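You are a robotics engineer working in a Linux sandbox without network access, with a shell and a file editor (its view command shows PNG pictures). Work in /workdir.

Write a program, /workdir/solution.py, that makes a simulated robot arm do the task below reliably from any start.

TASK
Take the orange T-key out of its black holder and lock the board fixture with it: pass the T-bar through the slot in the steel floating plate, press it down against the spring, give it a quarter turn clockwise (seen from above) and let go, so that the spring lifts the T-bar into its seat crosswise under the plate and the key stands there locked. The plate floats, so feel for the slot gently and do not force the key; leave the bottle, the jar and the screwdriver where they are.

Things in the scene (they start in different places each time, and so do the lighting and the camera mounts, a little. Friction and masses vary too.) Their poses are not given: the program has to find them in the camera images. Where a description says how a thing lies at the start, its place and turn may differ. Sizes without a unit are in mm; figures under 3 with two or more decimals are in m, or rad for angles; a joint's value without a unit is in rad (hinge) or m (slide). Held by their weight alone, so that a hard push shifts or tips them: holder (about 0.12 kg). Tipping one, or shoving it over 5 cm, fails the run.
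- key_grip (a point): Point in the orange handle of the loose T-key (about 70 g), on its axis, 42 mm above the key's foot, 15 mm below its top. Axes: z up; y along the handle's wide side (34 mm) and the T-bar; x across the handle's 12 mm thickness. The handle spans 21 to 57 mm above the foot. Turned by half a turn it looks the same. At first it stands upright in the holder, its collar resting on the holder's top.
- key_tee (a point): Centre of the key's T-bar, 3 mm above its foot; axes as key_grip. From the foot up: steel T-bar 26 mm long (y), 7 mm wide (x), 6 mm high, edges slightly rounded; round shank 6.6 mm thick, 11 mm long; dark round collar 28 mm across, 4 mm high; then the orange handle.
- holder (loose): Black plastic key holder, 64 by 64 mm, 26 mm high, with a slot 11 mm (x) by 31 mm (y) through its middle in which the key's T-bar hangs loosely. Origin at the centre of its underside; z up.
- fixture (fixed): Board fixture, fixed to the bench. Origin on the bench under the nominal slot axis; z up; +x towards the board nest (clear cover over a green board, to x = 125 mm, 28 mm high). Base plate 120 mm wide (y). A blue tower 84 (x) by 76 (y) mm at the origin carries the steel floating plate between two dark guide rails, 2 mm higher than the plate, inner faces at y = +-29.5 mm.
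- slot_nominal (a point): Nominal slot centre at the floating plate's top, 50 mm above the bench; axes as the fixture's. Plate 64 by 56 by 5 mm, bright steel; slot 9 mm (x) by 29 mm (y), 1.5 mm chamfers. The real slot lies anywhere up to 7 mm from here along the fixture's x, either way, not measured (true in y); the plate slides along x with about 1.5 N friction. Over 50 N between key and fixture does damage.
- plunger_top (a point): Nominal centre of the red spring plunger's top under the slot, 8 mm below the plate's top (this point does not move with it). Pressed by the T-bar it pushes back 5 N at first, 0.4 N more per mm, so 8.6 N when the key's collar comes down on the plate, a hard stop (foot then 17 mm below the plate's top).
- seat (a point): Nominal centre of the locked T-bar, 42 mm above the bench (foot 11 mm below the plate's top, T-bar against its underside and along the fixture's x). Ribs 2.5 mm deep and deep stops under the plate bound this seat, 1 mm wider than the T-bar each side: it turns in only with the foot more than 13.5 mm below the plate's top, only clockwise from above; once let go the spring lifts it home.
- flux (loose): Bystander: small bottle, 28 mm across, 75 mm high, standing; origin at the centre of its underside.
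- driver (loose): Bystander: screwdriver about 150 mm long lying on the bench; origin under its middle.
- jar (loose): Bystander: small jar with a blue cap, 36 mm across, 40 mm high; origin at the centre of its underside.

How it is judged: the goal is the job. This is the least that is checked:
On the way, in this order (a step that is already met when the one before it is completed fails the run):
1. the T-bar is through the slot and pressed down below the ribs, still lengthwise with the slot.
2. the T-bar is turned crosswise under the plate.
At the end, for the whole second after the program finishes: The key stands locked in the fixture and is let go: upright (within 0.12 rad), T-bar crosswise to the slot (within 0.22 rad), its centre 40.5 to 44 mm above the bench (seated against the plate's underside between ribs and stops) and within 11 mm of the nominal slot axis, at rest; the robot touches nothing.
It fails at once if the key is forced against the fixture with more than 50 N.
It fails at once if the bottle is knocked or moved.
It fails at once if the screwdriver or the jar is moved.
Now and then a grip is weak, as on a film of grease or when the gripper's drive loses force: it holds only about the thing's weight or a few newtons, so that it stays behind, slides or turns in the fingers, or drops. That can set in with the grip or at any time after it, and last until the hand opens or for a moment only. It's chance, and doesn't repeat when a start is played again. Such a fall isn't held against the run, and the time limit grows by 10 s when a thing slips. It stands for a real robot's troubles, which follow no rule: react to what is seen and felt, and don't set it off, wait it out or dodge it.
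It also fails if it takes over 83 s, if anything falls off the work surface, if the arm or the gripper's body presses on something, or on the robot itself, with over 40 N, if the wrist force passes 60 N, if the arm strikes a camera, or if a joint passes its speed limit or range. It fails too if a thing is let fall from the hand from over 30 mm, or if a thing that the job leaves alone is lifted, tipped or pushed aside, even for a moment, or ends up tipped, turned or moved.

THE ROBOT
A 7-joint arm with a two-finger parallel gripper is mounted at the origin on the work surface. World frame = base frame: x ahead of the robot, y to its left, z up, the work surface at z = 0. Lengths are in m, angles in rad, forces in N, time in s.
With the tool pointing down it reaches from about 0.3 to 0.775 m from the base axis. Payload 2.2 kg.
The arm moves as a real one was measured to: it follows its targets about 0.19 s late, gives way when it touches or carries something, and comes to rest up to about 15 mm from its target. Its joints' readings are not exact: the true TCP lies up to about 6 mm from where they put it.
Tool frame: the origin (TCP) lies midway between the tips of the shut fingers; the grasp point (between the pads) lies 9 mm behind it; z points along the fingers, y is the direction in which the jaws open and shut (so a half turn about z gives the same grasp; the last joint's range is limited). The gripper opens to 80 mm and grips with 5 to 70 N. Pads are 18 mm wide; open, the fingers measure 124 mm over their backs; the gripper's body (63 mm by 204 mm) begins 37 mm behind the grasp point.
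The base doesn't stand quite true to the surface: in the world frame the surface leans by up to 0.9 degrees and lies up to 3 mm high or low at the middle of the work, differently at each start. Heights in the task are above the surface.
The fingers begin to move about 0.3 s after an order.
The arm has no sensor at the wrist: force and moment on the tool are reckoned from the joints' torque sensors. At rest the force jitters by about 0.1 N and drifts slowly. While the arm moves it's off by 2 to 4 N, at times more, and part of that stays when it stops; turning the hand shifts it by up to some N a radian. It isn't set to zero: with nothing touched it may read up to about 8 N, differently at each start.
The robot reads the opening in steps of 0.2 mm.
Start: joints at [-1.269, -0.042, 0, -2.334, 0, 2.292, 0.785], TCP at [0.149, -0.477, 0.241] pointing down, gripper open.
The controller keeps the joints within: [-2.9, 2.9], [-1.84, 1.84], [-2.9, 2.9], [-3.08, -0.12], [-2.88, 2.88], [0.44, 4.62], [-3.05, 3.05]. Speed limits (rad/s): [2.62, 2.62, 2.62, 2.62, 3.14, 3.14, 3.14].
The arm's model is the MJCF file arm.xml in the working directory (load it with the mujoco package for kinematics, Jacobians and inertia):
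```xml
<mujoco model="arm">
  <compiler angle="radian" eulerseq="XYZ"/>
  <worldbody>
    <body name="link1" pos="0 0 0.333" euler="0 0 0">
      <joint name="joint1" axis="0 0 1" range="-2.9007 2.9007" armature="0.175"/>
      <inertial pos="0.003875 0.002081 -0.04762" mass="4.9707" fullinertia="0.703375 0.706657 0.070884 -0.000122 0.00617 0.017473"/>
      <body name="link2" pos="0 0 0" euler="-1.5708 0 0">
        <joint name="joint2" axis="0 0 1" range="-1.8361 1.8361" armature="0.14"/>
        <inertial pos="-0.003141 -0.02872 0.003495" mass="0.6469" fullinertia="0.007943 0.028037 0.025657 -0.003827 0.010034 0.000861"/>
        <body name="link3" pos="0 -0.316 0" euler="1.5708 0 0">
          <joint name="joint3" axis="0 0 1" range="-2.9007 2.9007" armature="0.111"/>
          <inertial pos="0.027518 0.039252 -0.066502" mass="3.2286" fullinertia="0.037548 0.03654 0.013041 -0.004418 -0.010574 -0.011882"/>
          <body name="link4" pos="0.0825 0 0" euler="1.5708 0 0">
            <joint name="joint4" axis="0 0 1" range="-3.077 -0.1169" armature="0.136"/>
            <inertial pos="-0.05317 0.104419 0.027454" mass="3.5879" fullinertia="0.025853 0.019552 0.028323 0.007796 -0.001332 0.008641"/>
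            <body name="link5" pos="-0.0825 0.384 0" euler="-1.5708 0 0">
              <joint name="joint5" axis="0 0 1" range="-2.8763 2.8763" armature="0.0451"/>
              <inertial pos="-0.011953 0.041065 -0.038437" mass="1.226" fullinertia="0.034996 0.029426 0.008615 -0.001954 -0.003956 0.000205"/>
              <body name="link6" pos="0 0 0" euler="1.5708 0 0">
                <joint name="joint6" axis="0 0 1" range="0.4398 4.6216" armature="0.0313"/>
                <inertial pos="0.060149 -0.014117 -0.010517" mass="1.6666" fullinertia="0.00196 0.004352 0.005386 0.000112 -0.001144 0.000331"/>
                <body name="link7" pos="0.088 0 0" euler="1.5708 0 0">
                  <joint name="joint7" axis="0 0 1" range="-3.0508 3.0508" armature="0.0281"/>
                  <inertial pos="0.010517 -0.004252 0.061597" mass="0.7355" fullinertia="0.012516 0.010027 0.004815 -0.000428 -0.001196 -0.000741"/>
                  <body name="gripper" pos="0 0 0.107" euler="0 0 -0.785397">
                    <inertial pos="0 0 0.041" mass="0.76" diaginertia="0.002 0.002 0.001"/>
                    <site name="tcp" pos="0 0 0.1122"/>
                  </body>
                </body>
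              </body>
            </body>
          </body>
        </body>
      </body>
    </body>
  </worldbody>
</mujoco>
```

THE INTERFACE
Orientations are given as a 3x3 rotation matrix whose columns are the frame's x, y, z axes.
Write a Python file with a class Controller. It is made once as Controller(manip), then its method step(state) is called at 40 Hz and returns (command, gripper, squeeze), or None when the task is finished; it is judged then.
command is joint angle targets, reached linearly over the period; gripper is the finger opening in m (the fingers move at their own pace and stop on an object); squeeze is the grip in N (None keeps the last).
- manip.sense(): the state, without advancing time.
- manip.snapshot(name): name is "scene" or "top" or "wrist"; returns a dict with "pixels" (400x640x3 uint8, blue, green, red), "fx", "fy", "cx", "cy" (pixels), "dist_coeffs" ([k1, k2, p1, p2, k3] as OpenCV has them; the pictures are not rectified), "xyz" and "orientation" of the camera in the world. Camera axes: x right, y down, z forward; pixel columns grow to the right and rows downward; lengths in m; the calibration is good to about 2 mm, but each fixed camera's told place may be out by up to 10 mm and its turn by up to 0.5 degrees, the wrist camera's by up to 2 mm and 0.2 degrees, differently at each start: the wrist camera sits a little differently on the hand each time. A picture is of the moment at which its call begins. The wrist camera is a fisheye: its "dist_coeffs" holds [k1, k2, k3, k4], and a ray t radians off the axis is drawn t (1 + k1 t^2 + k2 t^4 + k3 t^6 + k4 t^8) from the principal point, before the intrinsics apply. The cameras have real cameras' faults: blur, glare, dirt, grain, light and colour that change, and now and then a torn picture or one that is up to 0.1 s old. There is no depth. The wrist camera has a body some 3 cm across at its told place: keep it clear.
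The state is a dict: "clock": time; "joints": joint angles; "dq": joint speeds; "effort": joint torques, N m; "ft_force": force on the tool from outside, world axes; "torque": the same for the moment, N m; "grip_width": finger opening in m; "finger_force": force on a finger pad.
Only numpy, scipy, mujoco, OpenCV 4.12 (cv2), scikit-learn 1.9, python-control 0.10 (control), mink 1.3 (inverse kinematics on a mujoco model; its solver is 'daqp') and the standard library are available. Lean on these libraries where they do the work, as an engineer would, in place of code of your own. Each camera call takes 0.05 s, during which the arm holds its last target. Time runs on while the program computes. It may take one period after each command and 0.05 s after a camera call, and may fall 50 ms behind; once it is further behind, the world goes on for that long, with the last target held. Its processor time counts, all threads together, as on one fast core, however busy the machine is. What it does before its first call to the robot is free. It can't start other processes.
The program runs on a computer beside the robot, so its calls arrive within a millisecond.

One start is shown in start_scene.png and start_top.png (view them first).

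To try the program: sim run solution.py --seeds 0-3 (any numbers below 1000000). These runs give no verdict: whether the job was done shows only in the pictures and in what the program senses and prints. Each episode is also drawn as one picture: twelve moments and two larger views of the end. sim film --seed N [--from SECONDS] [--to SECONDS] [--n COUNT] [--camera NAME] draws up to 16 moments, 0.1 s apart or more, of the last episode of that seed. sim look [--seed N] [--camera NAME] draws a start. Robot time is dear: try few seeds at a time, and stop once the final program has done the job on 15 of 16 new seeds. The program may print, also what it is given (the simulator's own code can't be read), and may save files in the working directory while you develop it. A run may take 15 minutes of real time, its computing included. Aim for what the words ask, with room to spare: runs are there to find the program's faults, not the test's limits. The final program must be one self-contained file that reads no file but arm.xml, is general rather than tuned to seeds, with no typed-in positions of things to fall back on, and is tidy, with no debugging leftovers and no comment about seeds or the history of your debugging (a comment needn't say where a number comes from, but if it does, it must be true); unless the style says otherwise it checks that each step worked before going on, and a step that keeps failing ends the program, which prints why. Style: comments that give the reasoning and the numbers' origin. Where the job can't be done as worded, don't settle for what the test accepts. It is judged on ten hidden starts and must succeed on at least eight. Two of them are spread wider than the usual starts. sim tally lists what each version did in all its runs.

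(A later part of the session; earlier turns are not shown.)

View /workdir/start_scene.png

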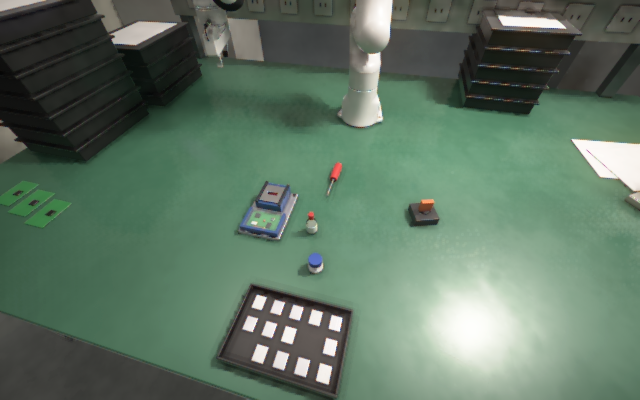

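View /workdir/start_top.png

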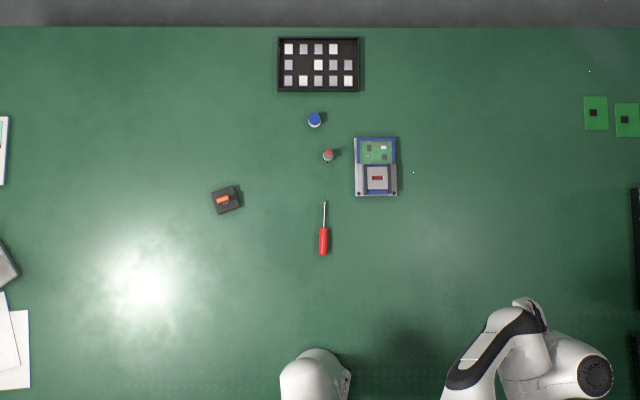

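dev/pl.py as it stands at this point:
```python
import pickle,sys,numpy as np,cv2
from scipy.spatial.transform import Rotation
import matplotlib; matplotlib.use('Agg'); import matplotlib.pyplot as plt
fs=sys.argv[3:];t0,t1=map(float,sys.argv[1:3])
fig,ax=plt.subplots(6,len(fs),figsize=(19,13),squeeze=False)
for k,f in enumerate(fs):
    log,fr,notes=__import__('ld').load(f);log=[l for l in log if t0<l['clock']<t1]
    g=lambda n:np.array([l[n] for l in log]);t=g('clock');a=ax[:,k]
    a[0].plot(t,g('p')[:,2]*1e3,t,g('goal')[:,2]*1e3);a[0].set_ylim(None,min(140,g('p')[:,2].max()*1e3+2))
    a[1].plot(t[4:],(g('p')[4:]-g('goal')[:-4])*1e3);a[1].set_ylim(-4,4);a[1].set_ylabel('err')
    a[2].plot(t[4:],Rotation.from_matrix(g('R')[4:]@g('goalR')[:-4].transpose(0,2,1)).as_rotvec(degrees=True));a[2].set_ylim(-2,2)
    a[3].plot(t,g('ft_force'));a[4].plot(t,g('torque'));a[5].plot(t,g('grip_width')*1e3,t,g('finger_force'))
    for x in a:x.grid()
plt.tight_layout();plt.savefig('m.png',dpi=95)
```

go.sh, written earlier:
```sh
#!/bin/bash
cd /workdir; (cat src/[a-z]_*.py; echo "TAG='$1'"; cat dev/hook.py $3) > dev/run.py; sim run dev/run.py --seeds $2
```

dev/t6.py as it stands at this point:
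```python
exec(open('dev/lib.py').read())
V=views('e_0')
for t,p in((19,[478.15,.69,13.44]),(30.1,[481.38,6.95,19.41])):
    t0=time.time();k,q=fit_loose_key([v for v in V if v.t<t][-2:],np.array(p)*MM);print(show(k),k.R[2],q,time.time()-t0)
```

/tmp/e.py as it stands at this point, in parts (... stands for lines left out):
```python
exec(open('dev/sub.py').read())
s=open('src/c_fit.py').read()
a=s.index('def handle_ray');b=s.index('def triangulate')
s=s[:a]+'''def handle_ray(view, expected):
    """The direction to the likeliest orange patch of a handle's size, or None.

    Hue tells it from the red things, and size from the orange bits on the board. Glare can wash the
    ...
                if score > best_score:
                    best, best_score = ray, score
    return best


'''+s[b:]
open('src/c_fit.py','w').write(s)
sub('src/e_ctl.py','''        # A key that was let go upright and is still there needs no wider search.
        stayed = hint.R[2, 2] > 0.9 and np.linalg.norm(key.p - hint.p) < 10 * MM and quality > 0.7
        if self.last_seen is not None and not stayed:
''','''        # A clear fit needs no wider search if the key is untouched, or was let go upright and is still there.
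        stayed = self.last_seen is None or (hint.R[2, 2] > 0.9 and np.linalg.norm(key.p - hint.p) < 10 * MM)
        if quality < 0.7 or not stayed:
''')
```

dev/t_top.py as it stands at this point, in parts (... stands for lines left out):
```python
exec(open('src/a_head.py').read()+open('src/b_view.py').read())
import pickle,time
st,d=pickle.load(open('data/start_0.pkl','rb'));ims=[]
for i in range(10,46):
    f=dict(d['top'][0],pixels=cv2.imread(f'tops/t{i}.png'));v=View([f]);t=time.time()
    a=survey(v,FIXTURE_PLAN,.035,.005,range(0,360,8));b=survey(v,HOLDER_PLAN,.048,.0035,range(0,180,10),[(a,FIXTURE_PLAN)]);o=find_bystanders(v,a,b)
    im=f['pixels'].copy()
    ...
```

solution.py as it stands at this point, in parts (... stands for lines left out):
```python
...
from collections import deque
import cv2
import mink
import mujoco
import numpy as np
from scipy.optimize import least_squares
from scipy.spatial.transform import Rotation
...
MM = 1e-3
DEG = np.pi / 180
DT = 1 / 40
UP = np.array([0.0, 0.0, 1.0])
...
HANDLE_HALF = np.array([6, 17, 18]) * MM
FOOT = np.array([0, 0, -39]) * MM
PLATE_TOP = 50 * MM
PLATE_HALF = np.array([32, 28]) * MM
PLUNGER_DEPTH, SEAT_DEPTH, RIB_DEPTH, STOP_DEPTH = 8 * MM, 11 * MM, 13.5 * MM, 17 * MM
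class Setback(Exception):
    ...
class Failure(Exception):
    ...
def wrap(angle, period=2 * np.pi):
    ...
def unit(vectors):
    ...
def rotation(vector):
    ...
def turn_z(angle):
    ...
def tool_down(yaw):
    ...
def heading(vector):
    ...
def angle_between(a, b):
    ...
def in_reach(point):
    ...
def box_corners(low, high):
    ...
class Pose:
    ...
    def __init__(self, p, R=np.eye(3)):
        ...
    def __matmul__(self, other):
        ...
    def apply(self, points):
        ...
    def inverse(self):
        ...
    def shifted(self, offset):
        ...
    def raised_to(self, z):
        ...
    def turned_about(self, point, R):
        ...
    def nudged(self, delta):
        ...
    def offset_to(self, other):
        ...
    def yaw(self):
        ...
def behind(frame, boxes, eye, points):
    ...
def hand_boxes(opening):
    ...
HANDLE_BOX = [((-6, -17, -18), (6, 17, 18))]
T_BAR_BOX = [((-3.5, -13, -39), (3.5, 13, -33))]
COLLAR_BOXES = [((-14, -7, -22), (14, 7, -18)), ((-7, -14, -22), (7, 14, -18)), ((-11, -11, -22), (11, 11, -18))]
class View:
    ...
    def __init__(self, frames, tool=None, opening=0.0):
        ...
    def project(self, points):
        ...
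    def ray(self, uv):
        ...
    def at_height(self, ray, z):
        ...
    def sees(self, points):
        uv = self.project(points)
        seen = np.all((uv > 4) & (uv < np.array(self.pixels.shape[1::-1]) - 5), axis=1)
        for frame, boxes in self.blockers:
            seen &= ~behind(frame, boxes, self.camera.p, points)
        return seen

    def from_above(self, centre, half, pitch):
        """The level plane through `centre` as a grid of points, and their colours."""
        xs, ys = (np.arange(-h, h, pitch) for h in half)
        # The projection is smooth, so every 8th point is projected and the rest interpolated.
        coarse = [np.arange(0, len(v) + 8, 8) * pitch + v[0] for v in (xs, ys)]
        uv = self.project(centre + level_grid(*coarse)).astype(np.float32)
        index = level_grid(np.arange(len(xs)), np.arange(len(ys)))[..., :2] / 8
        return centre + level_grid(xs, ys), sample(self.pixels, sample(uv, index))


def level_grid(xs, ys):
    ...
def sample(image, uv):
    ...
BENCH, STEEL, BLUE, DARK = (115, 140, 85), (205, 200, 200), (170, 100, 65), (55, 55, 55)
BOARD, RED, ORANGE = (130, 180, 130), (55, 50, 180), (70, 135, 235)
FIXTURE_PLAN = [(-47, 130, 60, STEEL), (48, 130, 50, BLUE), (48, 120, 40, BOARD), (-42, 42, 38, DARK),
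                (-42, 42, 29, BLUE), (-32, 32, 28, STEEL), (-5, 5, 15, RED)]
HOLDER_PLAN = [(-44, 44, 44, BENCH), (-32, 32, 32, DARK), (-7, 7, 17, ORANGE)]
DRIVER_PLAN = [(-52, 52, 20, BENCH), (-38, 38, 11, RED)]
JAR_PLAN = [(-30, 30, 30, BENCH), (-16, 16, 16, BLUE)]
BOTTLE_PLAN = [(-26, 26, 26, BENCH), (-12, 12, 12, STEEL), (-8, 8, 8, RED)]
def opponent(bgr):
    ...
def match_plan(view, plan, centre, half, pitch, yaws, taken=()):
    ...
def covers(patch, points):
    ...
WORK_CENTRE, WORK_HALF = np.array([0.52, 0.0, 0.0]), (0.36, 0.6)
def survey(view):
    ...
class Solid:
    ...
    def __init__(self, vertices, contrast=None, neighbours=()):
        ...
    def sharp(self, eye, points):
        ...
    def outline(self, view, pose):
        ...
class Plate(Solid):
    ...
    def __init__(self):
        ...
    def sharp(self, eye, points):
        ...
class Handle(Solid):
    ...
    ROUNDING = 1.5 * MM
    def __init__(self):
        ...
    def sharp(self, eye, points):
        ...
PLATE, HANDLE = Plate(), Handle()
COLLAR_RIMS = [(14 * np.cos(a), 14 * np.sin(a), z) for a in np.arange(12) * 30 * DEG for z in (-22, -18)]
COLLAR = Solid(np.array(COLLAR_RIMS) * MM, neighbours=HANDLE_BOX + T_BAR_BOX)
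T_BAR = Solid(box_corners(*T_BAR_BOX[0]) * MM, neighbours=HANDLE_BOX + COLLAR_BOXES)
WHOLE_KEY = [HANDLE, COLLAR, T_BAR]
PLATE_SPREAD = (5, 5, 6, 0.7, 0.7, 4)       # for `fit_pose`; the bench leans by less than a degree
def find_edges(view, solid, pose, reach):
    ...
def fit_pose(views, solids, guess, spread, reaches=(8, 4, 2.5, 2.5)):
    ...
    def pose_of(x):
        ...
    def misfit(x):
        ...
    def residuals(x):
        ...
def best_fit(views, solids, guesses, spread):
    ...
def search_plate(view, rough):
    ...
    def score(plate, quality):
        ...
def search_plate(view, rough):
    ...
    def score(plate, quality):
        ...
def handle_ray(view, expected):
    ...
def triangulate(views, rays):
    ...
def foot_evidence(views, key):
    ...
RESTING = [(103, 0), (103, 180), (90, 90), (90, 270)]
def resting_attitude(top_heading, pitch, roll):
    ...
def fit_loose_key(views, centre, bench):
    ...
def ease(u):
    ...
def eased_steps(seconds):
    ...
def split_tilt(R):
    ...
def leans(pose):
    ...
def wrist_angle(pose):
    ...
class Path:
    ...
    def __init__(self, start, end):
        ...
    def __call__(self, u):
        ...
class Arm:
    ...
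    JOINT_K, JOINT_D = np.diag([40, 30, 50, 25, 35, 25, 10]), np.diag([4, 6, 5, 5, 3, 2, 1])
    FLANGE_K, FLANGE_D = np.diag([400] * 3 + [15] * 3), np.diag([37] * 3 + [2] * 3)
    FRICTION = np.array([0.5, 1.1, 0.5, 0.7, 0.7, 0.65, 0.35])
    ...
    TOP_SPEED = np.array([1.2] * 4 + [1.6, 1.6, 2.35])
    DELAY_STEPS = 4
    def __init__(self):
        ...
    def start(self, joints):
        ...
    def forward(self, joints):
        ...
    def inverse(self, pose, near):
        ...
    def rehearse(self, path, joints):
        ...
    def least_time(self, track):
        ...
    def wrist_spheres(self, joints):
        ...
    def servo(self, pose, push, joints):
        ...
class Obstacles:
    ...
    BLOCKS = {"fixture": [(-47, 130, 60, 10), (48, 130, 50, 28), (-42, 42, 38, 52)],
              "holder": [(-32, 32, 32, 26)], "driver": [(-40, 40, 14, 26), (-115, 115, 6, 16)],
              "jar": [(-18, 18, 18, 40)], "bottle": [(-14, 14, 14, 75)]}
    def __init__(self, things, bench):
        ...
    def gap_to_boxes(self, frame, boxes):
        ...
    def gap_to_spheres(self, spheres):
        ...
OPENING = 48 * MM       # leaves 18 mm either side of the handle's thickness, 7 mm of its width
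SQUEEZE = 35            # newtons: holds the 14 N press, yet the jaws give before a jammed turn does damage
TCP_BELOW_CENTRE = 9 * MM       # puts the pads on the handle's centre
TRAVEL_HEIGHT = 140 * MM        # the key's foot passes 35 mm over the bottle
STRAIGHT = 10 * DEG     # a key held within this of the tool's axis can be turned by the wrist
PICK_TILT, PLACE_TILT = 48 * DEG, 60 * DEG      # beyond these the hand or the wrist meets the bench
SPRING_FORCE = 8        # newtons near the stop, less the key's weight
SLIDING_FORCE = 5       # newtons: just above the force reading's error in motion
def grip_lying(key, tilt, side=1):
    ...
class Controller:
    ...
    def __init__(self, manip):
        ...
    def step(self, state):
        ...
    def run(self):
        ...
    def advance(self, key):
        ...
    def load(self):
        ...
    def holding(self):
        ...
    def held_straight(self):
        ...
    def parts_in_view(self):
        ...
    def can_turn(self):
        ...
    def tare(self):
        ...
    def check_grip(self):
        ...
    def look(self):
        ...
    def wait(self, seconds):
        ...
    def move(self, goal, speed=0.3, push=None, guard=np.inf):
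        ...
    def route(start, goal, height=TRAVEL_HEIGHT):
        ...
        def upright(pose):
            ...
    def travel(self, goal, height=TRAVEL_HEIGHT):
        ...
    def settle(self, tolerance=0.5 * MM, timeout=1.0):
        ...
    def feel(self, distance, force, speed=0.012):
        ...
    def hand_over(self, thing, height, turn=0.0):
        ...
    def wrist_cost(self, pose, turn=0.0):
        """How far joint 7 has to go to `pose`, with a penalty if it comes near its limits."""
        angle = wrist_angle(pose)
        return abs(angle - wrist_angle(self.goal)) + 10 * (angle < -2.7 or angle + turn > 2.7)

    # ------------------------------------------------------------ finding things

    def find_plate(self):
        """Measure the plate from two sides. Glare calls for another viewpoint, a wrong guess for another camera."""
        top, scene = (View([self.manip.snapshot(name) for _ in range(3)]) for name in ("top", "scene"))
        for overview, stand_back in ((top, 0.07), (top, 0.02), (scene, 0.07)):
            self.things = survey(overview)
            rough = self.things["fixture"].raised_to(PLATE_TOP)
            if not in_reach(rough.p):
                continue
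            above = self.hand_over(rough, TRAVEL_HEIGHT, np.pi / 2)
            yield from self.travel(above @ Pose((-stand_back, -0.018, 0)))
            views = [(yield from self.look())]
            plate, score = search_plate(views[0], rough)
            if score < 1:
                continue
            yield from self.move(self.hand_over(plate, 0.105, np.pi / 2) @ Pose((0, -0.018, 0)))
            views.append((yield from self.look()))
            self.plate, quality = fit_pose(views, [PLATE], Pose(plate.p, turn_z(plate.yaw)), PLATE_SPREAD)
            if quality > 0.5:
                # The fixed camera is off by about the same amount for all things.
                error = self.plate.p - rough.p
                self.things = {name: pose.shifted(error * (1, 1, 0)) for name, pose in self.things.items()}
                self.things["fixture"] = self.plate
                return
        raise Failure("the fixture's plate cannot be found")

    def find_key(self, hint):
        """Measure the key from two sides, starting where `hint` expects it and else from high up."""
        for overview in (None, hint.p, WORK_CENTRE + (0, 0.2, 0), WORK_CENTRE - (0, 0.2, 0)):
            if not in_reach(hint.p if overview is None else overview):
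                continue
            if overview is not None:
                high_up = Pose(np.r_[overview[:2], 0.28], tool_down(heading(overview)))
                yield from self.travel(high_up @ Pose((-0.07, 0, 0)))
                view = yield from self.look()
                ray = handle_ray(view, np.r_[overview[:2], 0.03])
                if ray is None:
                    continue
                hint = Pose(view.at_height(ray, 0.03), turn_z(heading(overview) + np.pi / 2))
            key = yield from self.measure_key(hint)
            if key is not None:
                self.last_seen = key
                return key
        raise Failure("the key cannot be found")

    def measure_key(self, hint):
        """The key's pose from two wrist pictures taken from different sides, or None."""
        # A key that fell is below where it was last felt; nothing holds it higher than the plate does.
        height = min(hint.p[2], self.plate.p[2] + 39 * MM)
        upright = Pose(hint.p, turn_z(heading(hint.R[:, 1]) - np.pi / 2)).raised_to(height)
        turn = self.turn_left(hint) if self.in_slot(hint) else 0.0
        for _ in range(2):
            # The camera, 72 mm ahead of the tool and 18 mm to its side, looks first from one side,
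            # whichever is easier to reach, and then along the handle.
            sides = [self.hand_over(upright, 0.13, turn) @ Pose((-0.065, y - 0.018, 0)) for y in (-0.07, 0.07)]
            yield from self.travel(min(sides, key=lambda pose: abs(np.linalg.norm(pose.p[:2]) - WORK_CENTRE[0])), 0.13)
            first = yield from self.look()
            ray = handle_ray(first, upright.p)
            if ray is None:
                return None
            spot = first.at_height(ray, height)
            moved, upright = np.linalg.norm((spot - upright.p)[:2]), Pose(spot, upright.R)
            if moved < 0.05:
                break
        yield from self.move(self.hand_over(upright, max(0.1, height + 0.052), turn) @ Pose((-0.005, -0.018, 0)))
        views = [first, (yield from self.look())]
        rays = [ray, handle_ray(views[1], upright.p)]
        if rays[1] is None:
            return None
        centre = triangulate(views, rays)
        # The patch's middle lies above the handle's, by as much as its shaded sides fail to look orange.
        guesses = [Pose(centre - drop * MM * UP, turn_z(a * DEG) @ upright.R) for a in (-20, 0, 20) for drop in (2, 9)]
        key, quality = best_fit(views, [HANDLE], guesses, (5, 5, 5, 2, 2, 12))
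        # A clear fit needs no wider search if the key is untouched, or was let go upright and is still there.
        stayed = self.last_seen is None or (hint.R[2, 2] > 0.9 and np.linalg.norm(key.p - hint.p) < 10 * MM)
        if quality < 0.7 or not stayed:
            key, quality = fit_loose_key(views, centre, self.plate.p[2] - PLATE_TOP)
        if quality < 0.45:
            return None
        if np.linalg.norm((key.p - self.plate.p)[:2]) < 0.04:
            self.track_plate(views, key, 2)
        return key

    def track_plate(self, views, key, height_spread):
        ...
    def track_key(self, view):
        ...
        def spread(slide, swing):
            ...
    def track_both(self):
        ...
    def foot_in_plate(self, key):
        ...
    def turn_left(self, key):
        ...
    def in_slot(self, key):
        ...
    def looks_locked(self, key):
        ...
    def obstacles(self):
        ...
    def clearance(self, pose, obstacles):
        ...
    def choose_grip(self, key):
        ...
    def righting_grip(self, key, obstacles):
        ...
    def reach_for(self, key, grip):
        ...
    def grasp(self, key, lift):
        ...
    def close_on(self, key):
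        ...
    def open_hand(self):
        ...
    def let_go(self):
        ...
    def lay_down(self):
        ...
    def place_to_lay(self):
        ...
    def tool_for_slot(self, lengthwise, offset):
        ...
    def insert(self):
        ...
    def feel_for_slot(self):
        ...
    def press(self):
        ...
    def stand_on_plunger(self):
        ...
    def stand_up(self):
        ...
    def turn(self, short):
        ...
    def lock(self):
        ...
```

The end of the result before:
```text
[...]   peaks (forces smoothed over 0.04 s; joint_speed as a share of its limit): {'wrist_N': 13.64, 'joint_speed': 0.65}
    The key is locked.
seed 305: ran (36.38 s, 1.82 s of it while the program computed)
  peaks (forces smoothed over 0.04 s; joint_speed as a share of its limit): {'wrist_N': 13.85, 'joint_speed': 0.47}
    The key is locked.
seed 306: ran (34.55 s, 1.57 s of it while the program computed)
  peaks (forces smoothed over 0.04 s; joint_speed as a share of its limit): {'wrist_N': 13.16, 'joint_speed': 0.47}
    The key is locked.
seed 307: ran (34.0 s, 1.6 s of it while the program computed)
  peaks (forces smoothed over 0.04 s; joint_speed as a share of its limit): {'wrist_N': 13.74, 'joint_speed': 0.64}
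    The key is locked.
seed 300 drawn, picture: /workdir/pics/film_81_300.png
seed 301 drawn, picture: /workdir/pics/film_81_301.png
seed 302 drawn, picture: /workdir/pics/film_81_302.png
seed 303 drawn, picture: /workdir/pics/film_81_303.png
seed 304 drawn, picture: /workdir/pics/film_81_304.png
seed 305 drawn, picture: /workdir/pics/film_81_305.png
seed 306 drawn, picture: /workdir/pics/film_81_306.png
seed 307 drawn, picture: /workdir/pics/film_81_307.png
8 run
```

```bash
cd /workdir; cp pics/film_81_301.png /tmp/f301.png; dev/go.sh r 301 | cut -c1-150; python dev/pl.py 20 34 r_0
```

View /workdir/pics/film_81_301.png

View /workdir/m.png

```text
seed 301: ran (37.62 s, 1.54 s of it while the program computed)
  peaks (forces smoothed over 0.04 s; joint_speed as a share of its limit): {'wrist_N': 14.21, 'joint_speed': 0.47}
  printed:
    data/r_0.pkl
    4.5 plate1 1.3 <[509.68 300.05  45.6 ] [19.67  0.25  0.1 ]>
    6.6 plate2 <[509.97 300.2   46.02] [19.76  0.25 -0.91]> 0.9842
    10.9 key [ 501.18 -136.72   47.25] <[ 501.52 -136.67   43.65] [155.3   -1.82  -0.85]> 0.883
    13.9 closed <[-0.11 -0.19 -8.77] [-89.99   1.82 179.17]> 0.01172 34.94
    13.9 held <[ 0.21 -0.64 -8.35] [-90.07   0.1  179.63]> 0.8398
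    14.9 track key <[ 0.11 -0.67 -7.96] [ -90.08    0.14 -179.6 ]> 0.9466 0.7381
    18.9 track key <[ 0.08 -0.63 -7.68] [ -90.04    0.12 -179.14]> 0.9876 0.4379
    19.9 track key <[ 0.03 -0.61 -7.78] [ -90.      0.06 -178.7 ]> 0.9253 0.3709
    19.9 track plate <[510.05 300.07  46.04] [19.73  0.24 -0.92]> 1 key in plate <[-0.09 -0.61 48.66] [179.96   0.27  -0.44]>
    24.4 9 N [ -0.59  -0.04 -18.17] 8.143
    24.7 14 N [ -0.21   0.13 -18.2 ] 9.543
    25.5 track key <[-0.48 -0.52 -7.82] [ -89.96    0.05 -179.03]> 0.9748 0.313
    25.5 track plate <[510.31 300.58  45.97] [19.75  0.25 -0.92]> 1 key in plate <[-0.73 -1.4  20.89] [179.92   0.3   -1.24]>
    28.3 track key <[-0.35 -0.51 -7.76] [ -89.93   -0.01 -178.36]> 0.9347 0.3225
    28.3 track plate <[510.1  301.18  46.52] [19.74  0.24 -0.91]> 1 key in plate <[ 0.29 -1.08 20.45] [102.    -0.73  -0.03]>
    31.6 rise 6.17 True -1.705
    36.1 key [512.38 301.75  78.71] <[512.3  301.92  75.22] [109.16  -0.16   0.26]> 0.9373
    36.1 track plate <[511.52 300.79  47.03] [19.68  0.21 -0.92]> 0.9945 key in plate <[ 1.02  0.35 28.2 ] [89.49 -1.09  0.06]>
    36.1 locked? 10.79 1.088 -0.5145
    The key is locked.
seed 301 drawn, picture: /workdir/pics/film_82_301.png
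1 run
```

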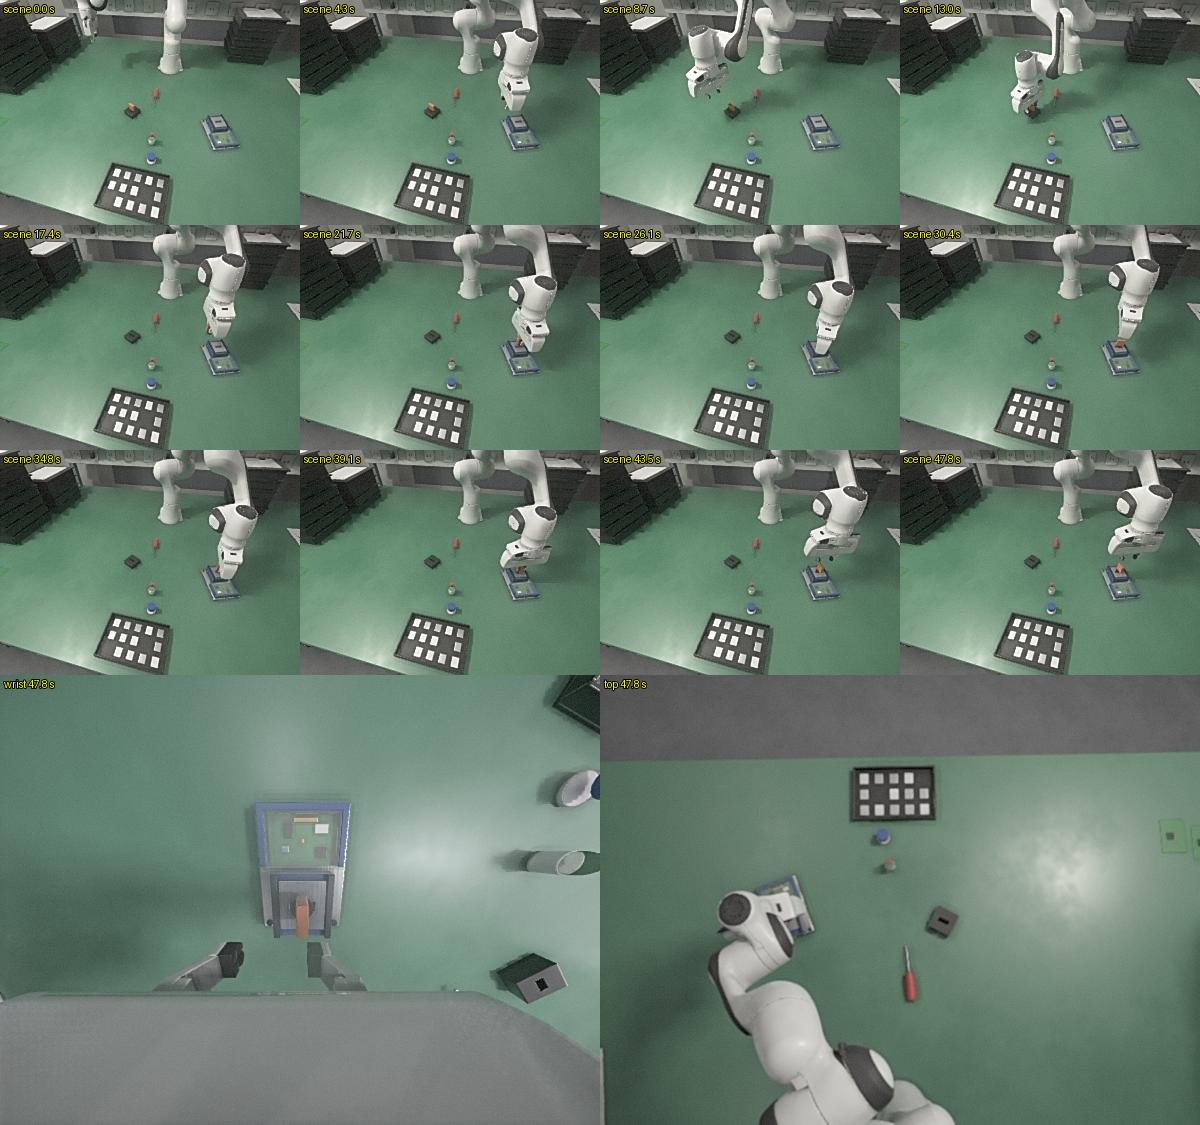

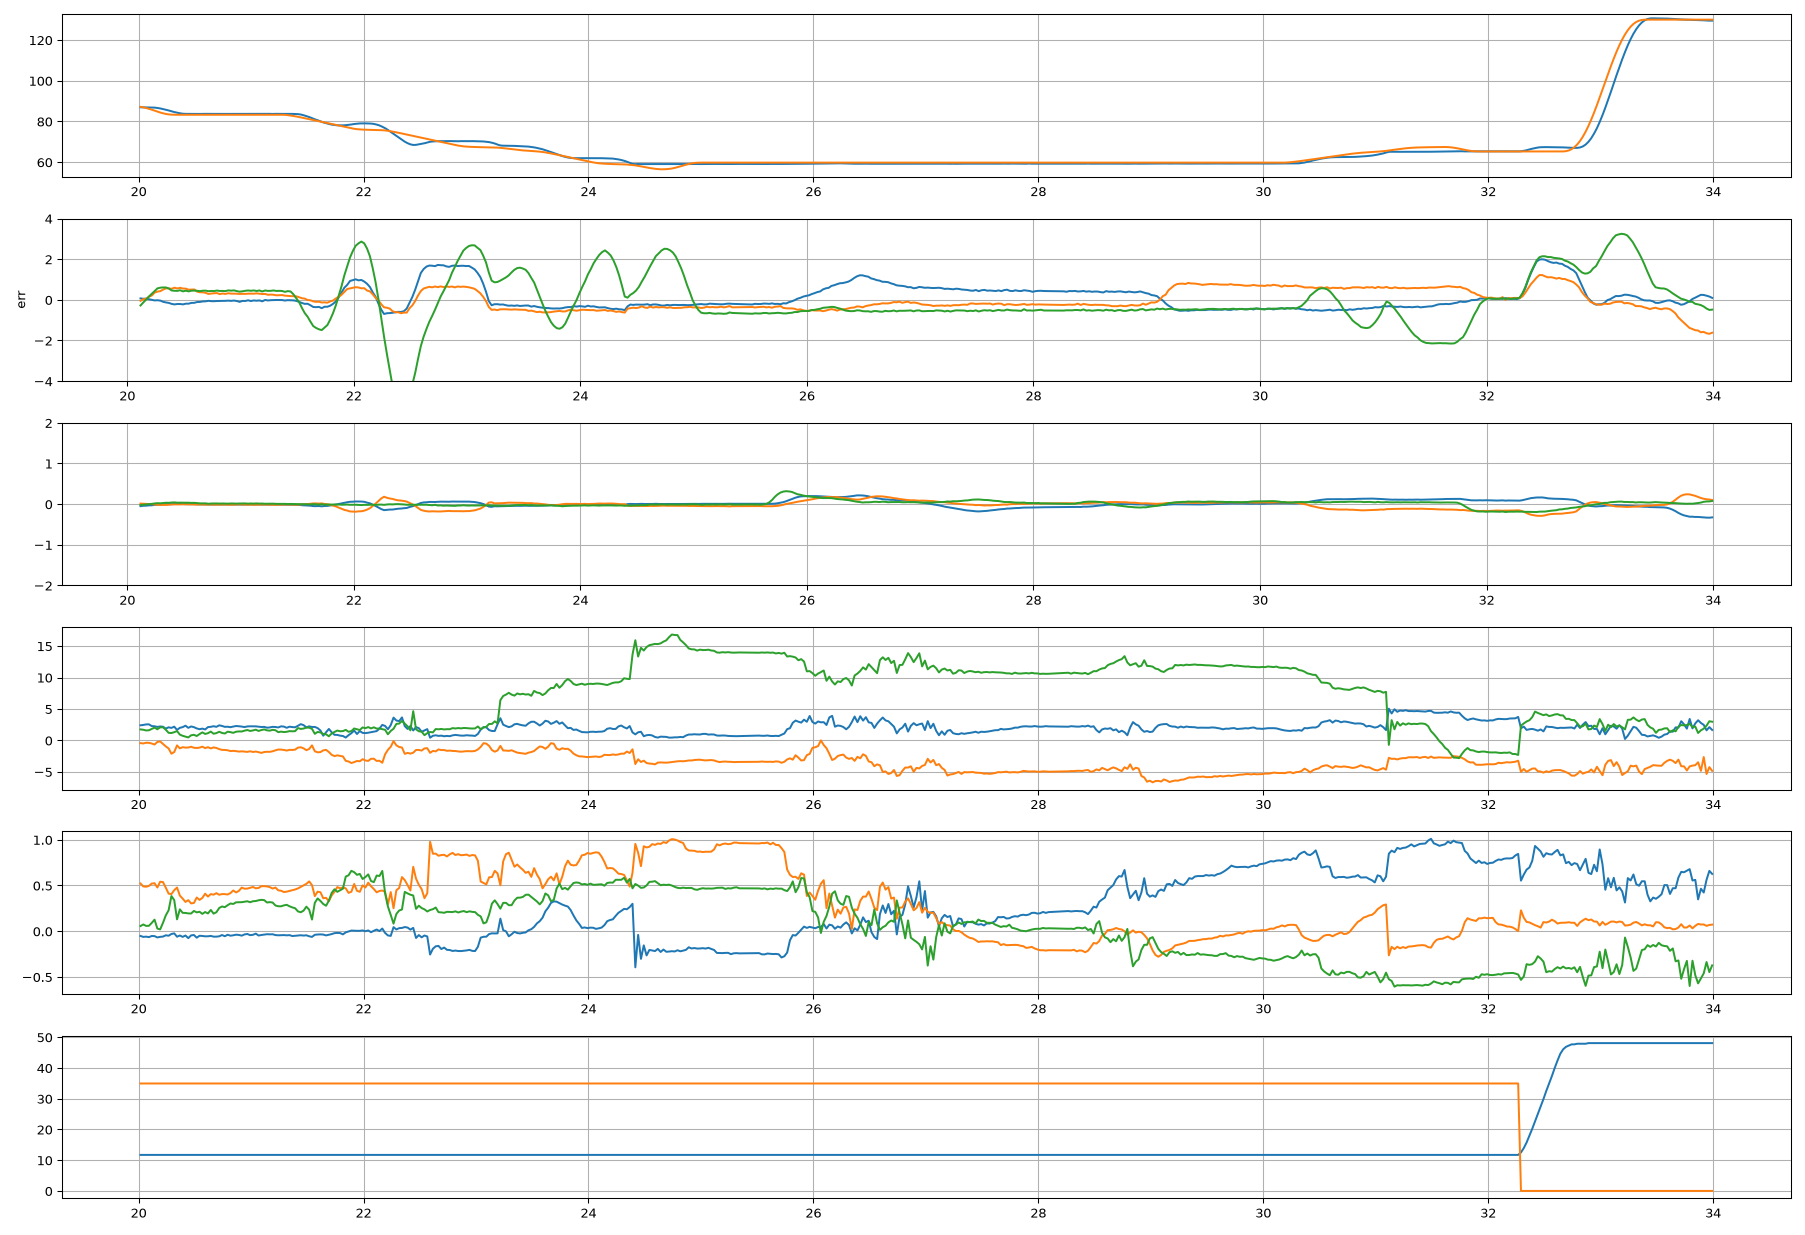

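```bash
cd /workdir; sim run solution.py --seeds 308-315 | grep -v printed:
```

```text
seed 308: ran (35.33 s, 1.52 s of it while the program computed)
  peaks (forces smoothed over 0.04 s; joint_speed as a share of its limit): {'wrist_N': 15.12, 'joint_speed': 0.62}
    The key is locked.
seed 309: ran (36.26 s, 1.48 s of it while the program computed)
  peaks (forces smoothed over 0.04 s; joint_speed as a share of its limit): {'wrist_N': 11.74, 'joint_speed': 0.65}
    The key is locked.
seed 310: ran (34.66 s, 1.58 s of it while the program computed)
  peaks (forces smoothed over 0.04 s; joint_speed as a share of its limit): {'wrist_N': 13.14, 'joint_speed': 0.63}
    The key is locked.
seed 311: ran (35.29 s, 1.67 s of it while the program computed)
  peaks (forces smoothed over 0.04 s; joint_speed as a share of its limit): {'wrist_N': 16.94, 'joint_speed': 0.62}
    The key is locked.
seed 312: ran (35.56 s, 1.58 s of it while the program computed)
  peaks (forces smoothed over 0.04 s; joint_speed as a share of its limit): {'wrist_N': 17.83, 'joint_speed': 0.63}
    The key is locked.
seed 313: ran (32.51 s, 1.53 s of it while the program computed)
  peaks (forces smoothed over 0.04 s; joint_speed as a share of its limit): {'wrist_N': 15.21, 'joint_speed': 0.62}
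    The key is locked.
seed 314: ran (41.03 s, 1.57 s of it while the program computed)
  peaks (forces smoothed over 0.04 s; joint_speed as a share of its limit): {'wrist_N': 13.86, 'joint_speed': 0.47}
    Giving up: the key cannot be found.
seed 315: ran (31.86 s, 1.53 s of it while the program computed)
  peaks (forces smoothed over 0.04 s; joint_speed as a share of its limit): {'wrist_N': 15.68, 'joint_speed': 0.62}
    The key is locked.
seed 308 drawn, picture: /workdir/pics/film_90_308.png
seed 309 drawn, picture: /workdir/pics/film_90_309.png
seed 310 drawn, picture: /workdir/pics/film_90_310.png
seed 311 drawn, picture: /workdir/pics/film_90_311.png
seed 312 drawn, picture: /workdir/pics/film_90_312.png
seed 313 drawn, picture: /workdir/pics/film_90_313.png
seed 314 drawn, picture: /workdir/pics/film_90_314.png
seed 315 drawn, picture: /workdir/pics/film_90_315.png
8 run
```

View /workdir/pics/film_90_314.png

```bash
cd /workdir; dev/go.sh s 314 | cut -c1-150
```

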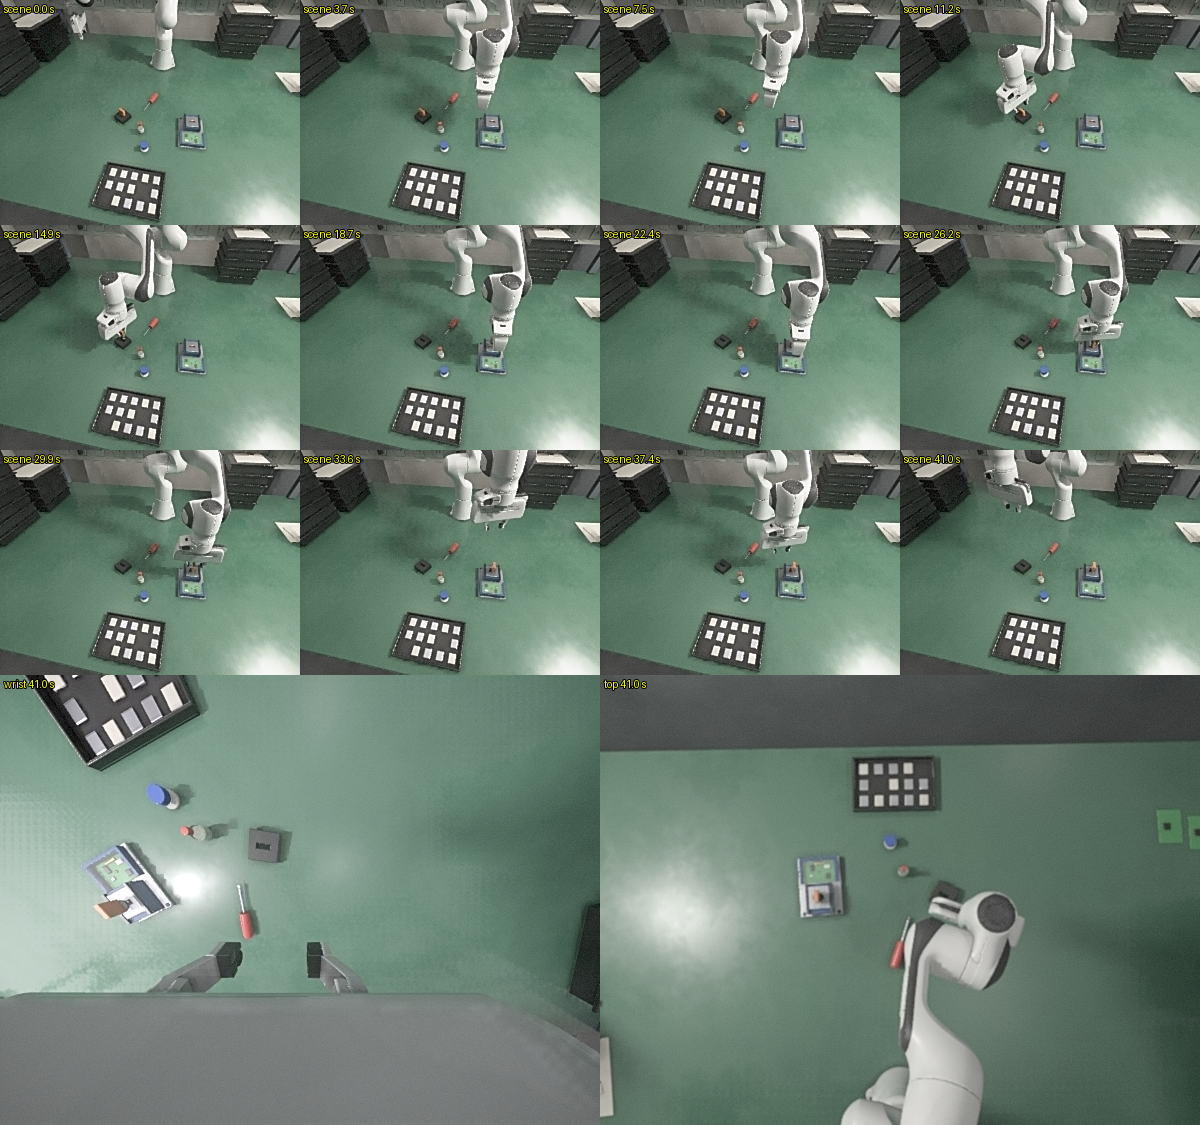

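```text
seed 314: ran (40.38 s, 1.38 s of it while the program computed)
  peaks (forces smoothed over 0.04 s; joint_speed as a share of its limit): {'wrist_N': 13.62, 'joint_speed': 0.47}
  printed:
    data/s_0.pkl
    4.2 plate1 1.3 <[549.46 212.64  49.38] [ 3.22  0.15 -0.02]>
    6.2 plate2 <[549.62 212.68  49.12] [ 3.19 -0.03 -0.66]> 1
    10.3 key [ 548.31 -137.35   48.92] <[ 548.23 -137.39   48.03] [151.47  -0.26   0.24]> 0.9638
    13.3 closed <[-0.12 -0.17 -8.66] [ -90.03    0.24 -179.74]> 0.01172 34.98
    13.3 held <[ 0.3  -0.37 -8.55] [ -90.03   -0.01 -179.61]> 1
    14.3 track key <[ 0.18 -0.39 -8.47] [ -90.04    0.   -179.48]> 1 0.2258
    18.2 track key <[-0.05 -0.37 -8.31] [ -90.07   -0.01 -179.12]> 1 0.4933
    19.2 track key <[-0.04 -0.36 -8.22] [ -90.08   -0.04 -178.99]> 1 0.1305
    19.2 track plate <[549.62 212.62  49.19] [ 3.19 -0.05 -0.67]> 1 key in plate <[ 0.1  -0.38 48.46] [-179.99   -0.05   -0.53]>
    22.3 9 N [  0.44   0.47 -15.61] 8.683
    22.4 14 N [  0.5    0.56 -15.62] 9.025
    23.2 track key <[ 0.1  -0.28 -8.17] [ -90.04   -0.1  -179.44]> 1 0.4695
    23.2 track plate <[549.22 212.93  49.04] [ 3.17 -0.07 -0.67]> 1 key in plate <[ 0.88 -0.15 23.6 ] [179.98   0.1   -1.13]>
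    25.9 track key <[-0.18 -0.23 -8.14] [ -90.05   -0.16 -179.11]> 0.8108 0.5083
    25.9 track plate <[549.24 212.55  49.57] [ 3.18 -0.09 -0.67]> 1 key in plate <[-0.12  0.52 23.12] [102.02  -0.54  -0.08]>
    27.9 rise 6.163 True -1.677
    Giving up: the key cannot be found.
seed 314 drawn, picture: /workdir/pics/film_91_314.png
1 run
```

```bash
cd /workdir; cat > dev/t26.py <<'E'
exec(open('dev/lib.py').read())
ims=[]
for v in views('s_0'):
    if v.t<28: continue
    im=v.pixels.clip(0,255).astype('u1');p=np.array([.5496,.2127,.078]);r=handle_ray(v,p)
    uv=v.project(p+(0,0,.018)).astype(int);h=cv2.cvtColor(cv2.GaussianBlur(v.pixels,(0,0),1),cv2.COLOR_BGR2HSV)
    m=((h[...,0]>8)&(h[...,0]<58)&(h[...,1]>.13))
    print(v.t,v.camera.p,h[uv[1],uv[0]],r)
    if r is not None: cv2.circle(im,v.project(v.camera.p+r*.1).astype(int),6,(255,0,255),2)
    ims+=[im,cv2.cvtColor(m.astype('u1')*255,cv2.COLOR_GRAY2BGR)]
tile(ims[:12],4,'v.png')
E
python dev/t26.py
```

View /workdir/v.png

```text
30.8333 [0.56 0.14 0.22] [ 29.66   0.04 258.8 ] None
32.3583 [0.56 0.2  0.37] [ 47.1    0.13 253.44] [-0.03  0.05 -1.  ]
33.8833 [0.58 0.15 0.22] [ 49.34   0.01 253.53] None
35.4333 [0.53 0.18 0.37] [ 48.14   0.1  253.3 ] [ 0.08  0.09 -0.99]
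36.9833 [0.59 0.15 0.22] [ 44.73   0.02 253.66] None
38.9083 [ 0.51 -0.22  0.37] [ 34.95   0.04 257.06] None
```

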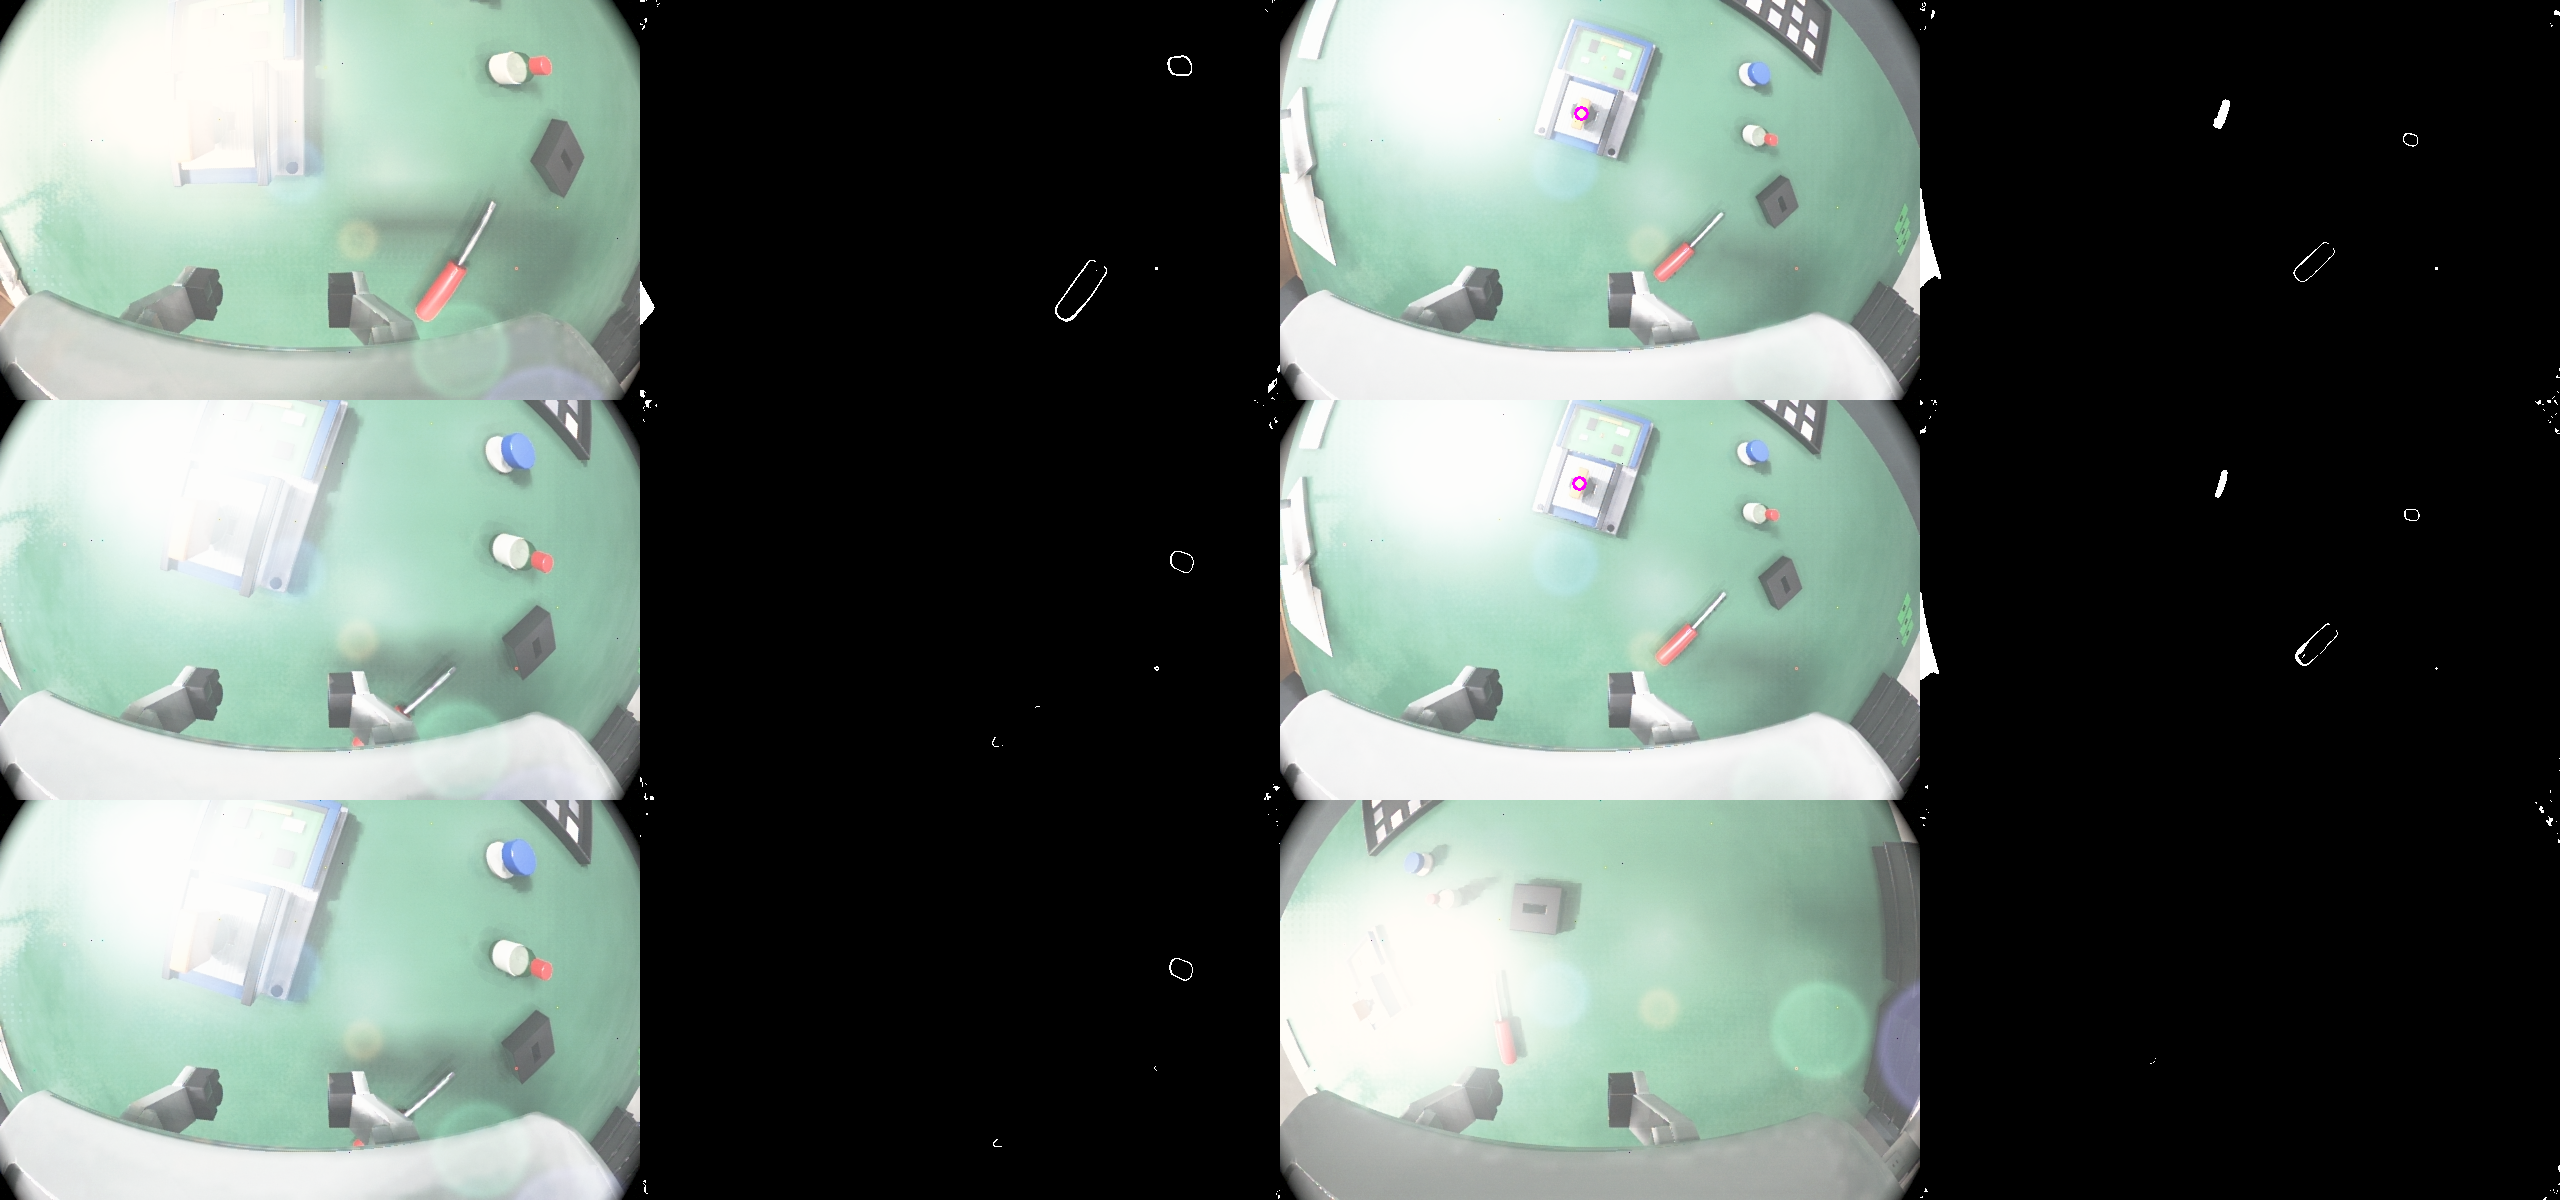

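```bash
cd /workdir; cp solution.py dev/solution_v2.py; cat > /tmp/e.py <<'E'
exec(open('dev/sub.py').read())
s=open('src/e_ctl.py').read()
a=s.index('    def measure_key');b=s.index('        centre = triangulate(views, rays)')
s=s[:a]+'''    def view_key(self, upright, turn):
        """Two pictures of the key from different sides and the rays to its handle; fewer if it is not seen."""
        def station(ahead, aside, height):
            # The camera is 72 mm ahead of the tool and 18 mm to its side.
            return self.hand_over(upright, height, turn) @ Pose((ahead, aside - 0.018, 0))

        # First from the side that is easier to reach, then along the handle; the rest are for glare.
        side = min((-0.07, 0.07), key=lambda y: abs(np.linalg.norm(station(-0.065, y, 0).p[:2]) - WORK_CENTRE[0]))
        stations = deque([(-0.065, side, 0.13), (-0.005, 0, max(0.1, upright.p[2] + 0.052)),
                          (-0.065, -side, 0.13), (-0.14, 0, 0.13)])
        views, rays, aimed = [], [], False
        while stations and len(views) < 2:
            goal = station(*stations[0])
            yield from (self.move(goal) if views else self.travel(goal, 0.13))
            view = yield from self.look()
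            ray = handle_ray(view, upright.p)
            if ray is None and not view.dazzled_at(upright.p):
                break
            if ray is not None:
                spot = view.at_height(ray, upright.p[2])
                if not views:
                    far_off, upright = np.linalg.norm(spot - upright.p) > 0.05, Pose(spot, upright.R)
                    if far_off and not aimed:
                        aimed = True
                        continue
                views.append(view)
                rays.append(ray)
            stations.popleft()
        return views, rays

    def measure_key(self, hint):
        """The key's pose from two wrist pictures, or None."""
        # A key that fell is below where it was last felt; nothing holds it higher than the plate does.
        height = min(hint.p[2], self.plate.p[2] + 39 * MM)
        upright = Pose(hint.p, turn_z(heading(hint.R[:, 1]) - np.pi / 2)).raised_to(height)
        views, rays = yield from self.view_key(upright, self.turn_left(hint) if self.in_slot(hint) else 0.0)
        if len(views) < 2:
            return None
'''+s[b:]
a=s.index('    def find_plate');b=s.index('    def find_key')
s=s[:a]+'''    def find_plate(self):
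        """Measure the plate from two sides. Glare calls for another viewpoint, a wrong guess for another camera."""
        top, scene = (survey(View([self.manip.snapshot(name) for _ in range(3)])) for name in ("top", "scene"))
        for things, ahead, aside in ((top, -0.07, 0), (top, -0.02, 0.06), (top, -0.12, -0.06), (scene, -0.07, 0)):
            rough = things["fixture"].raised_to(PLATE_TOP)
            if not in_reach(rough.p):
                continue
            yield from self.travel(self.hand_over(rough, TRAVEL_HEIGHT, np.pi / 2) @ Pose((ahead, aside - 0.018, 0)))
            first = yield from self.look()
            plate, score = search_plate(first, rough)
            self.note('plate1', score, plate)
            if score > 1:
                break
        else:
            raise Failure("the fixture's plate cannot be found")
        yield from self.move(self.hand_over(plate, 0.105, np.pi / 2) @ Pose((0, -0.018, 0)))
        views = [first, (yield from self.look())]
        self.plate, _ = fit_pose(views, [PLATE], Pose(plate.p, turn_z(plate.yaw)), PLATE_SPREAD)
        self.note('plate2', self.plate)
        # The fixed camera is off by about the same amount for all things.
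        self.things = {name: pose.shifted((self.plate.p - rough.p) * (1, 1, 0)) for name, pose in things.items()}
        self.things["fixture"] = self.plate

'''+s[b:]
open('src/e_ctl.py','w').write(s)
sub('src/b_view.py','''    def from_above(''','''    def dazzled_at(self, point):
        """Whether the picture is washed out to white for 30 mm round `point`."""
        ticks = np.arange(-30, 31, 10) * MM
        return np.median(sample(self.pixels, self.project(point + level_grid(ticks, ticks))).min(axis=2)) > 180

    def from_above(''')
E
python /tmp/e.py; cat > dev/t27.py <<'E'
exec(open('dev/lib.py').read())
D=pickle.load(open('dev/D.pkl','rb'))
def V(w,i): w=w[3*i:3*i+3];return View([x[2] for x in w],A.forward(w[0][1]['joints']),w[0][1]['grip_width'])
o=[]
for d in D[:-1]:
    P=Pose(*d['P']);v=V(d['w'],1);t=time.process_time();rough=survey(View(d['top']))['fixture'].raised_to(PLATE_TOP);t=time.process_time()-t
    pl,sc=search_plate(v,rough);o.append((sc,np.linalg.norm((pl.p-P.p)[:2])*1e3))
print(np.array(o).T,t)
print([v.dazzled_at(np.array([.5496,.2127,.078])) for v in views('s_0') if v.t>28])
E
python dev/t27.py
```

```text
[[1.3  1.3  1.3  1.3  1.3  1.3  1.3  1.3  1.3  1.3  1.3  1.3  1.3  1.3  1.3  1.3  1.3  1.27 1.3  1.3  1.3  1.3  1.3  1.3  1.3  1.29 1.3  1.3  1.3  1.3  1.3  1.28 1.3  1.3  1.3 ]
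 [0.39 0.87 0.55 0.84 0.71 1.04 0.2  0.18 0.85 0.72 0.21 0.83 0.43 1.   0.57 0.66 0.67 0.06 0.41 0.83 0.82 1.23 0.27 0.68 0.81 0.83 0.64 0.95 1.   0.65 0.66 0.55 0.7  0.39 0.61]] 0.4985670550000023
[np.True_, np.True_, np.True_, np.True_, np.True_, np.True_]
```

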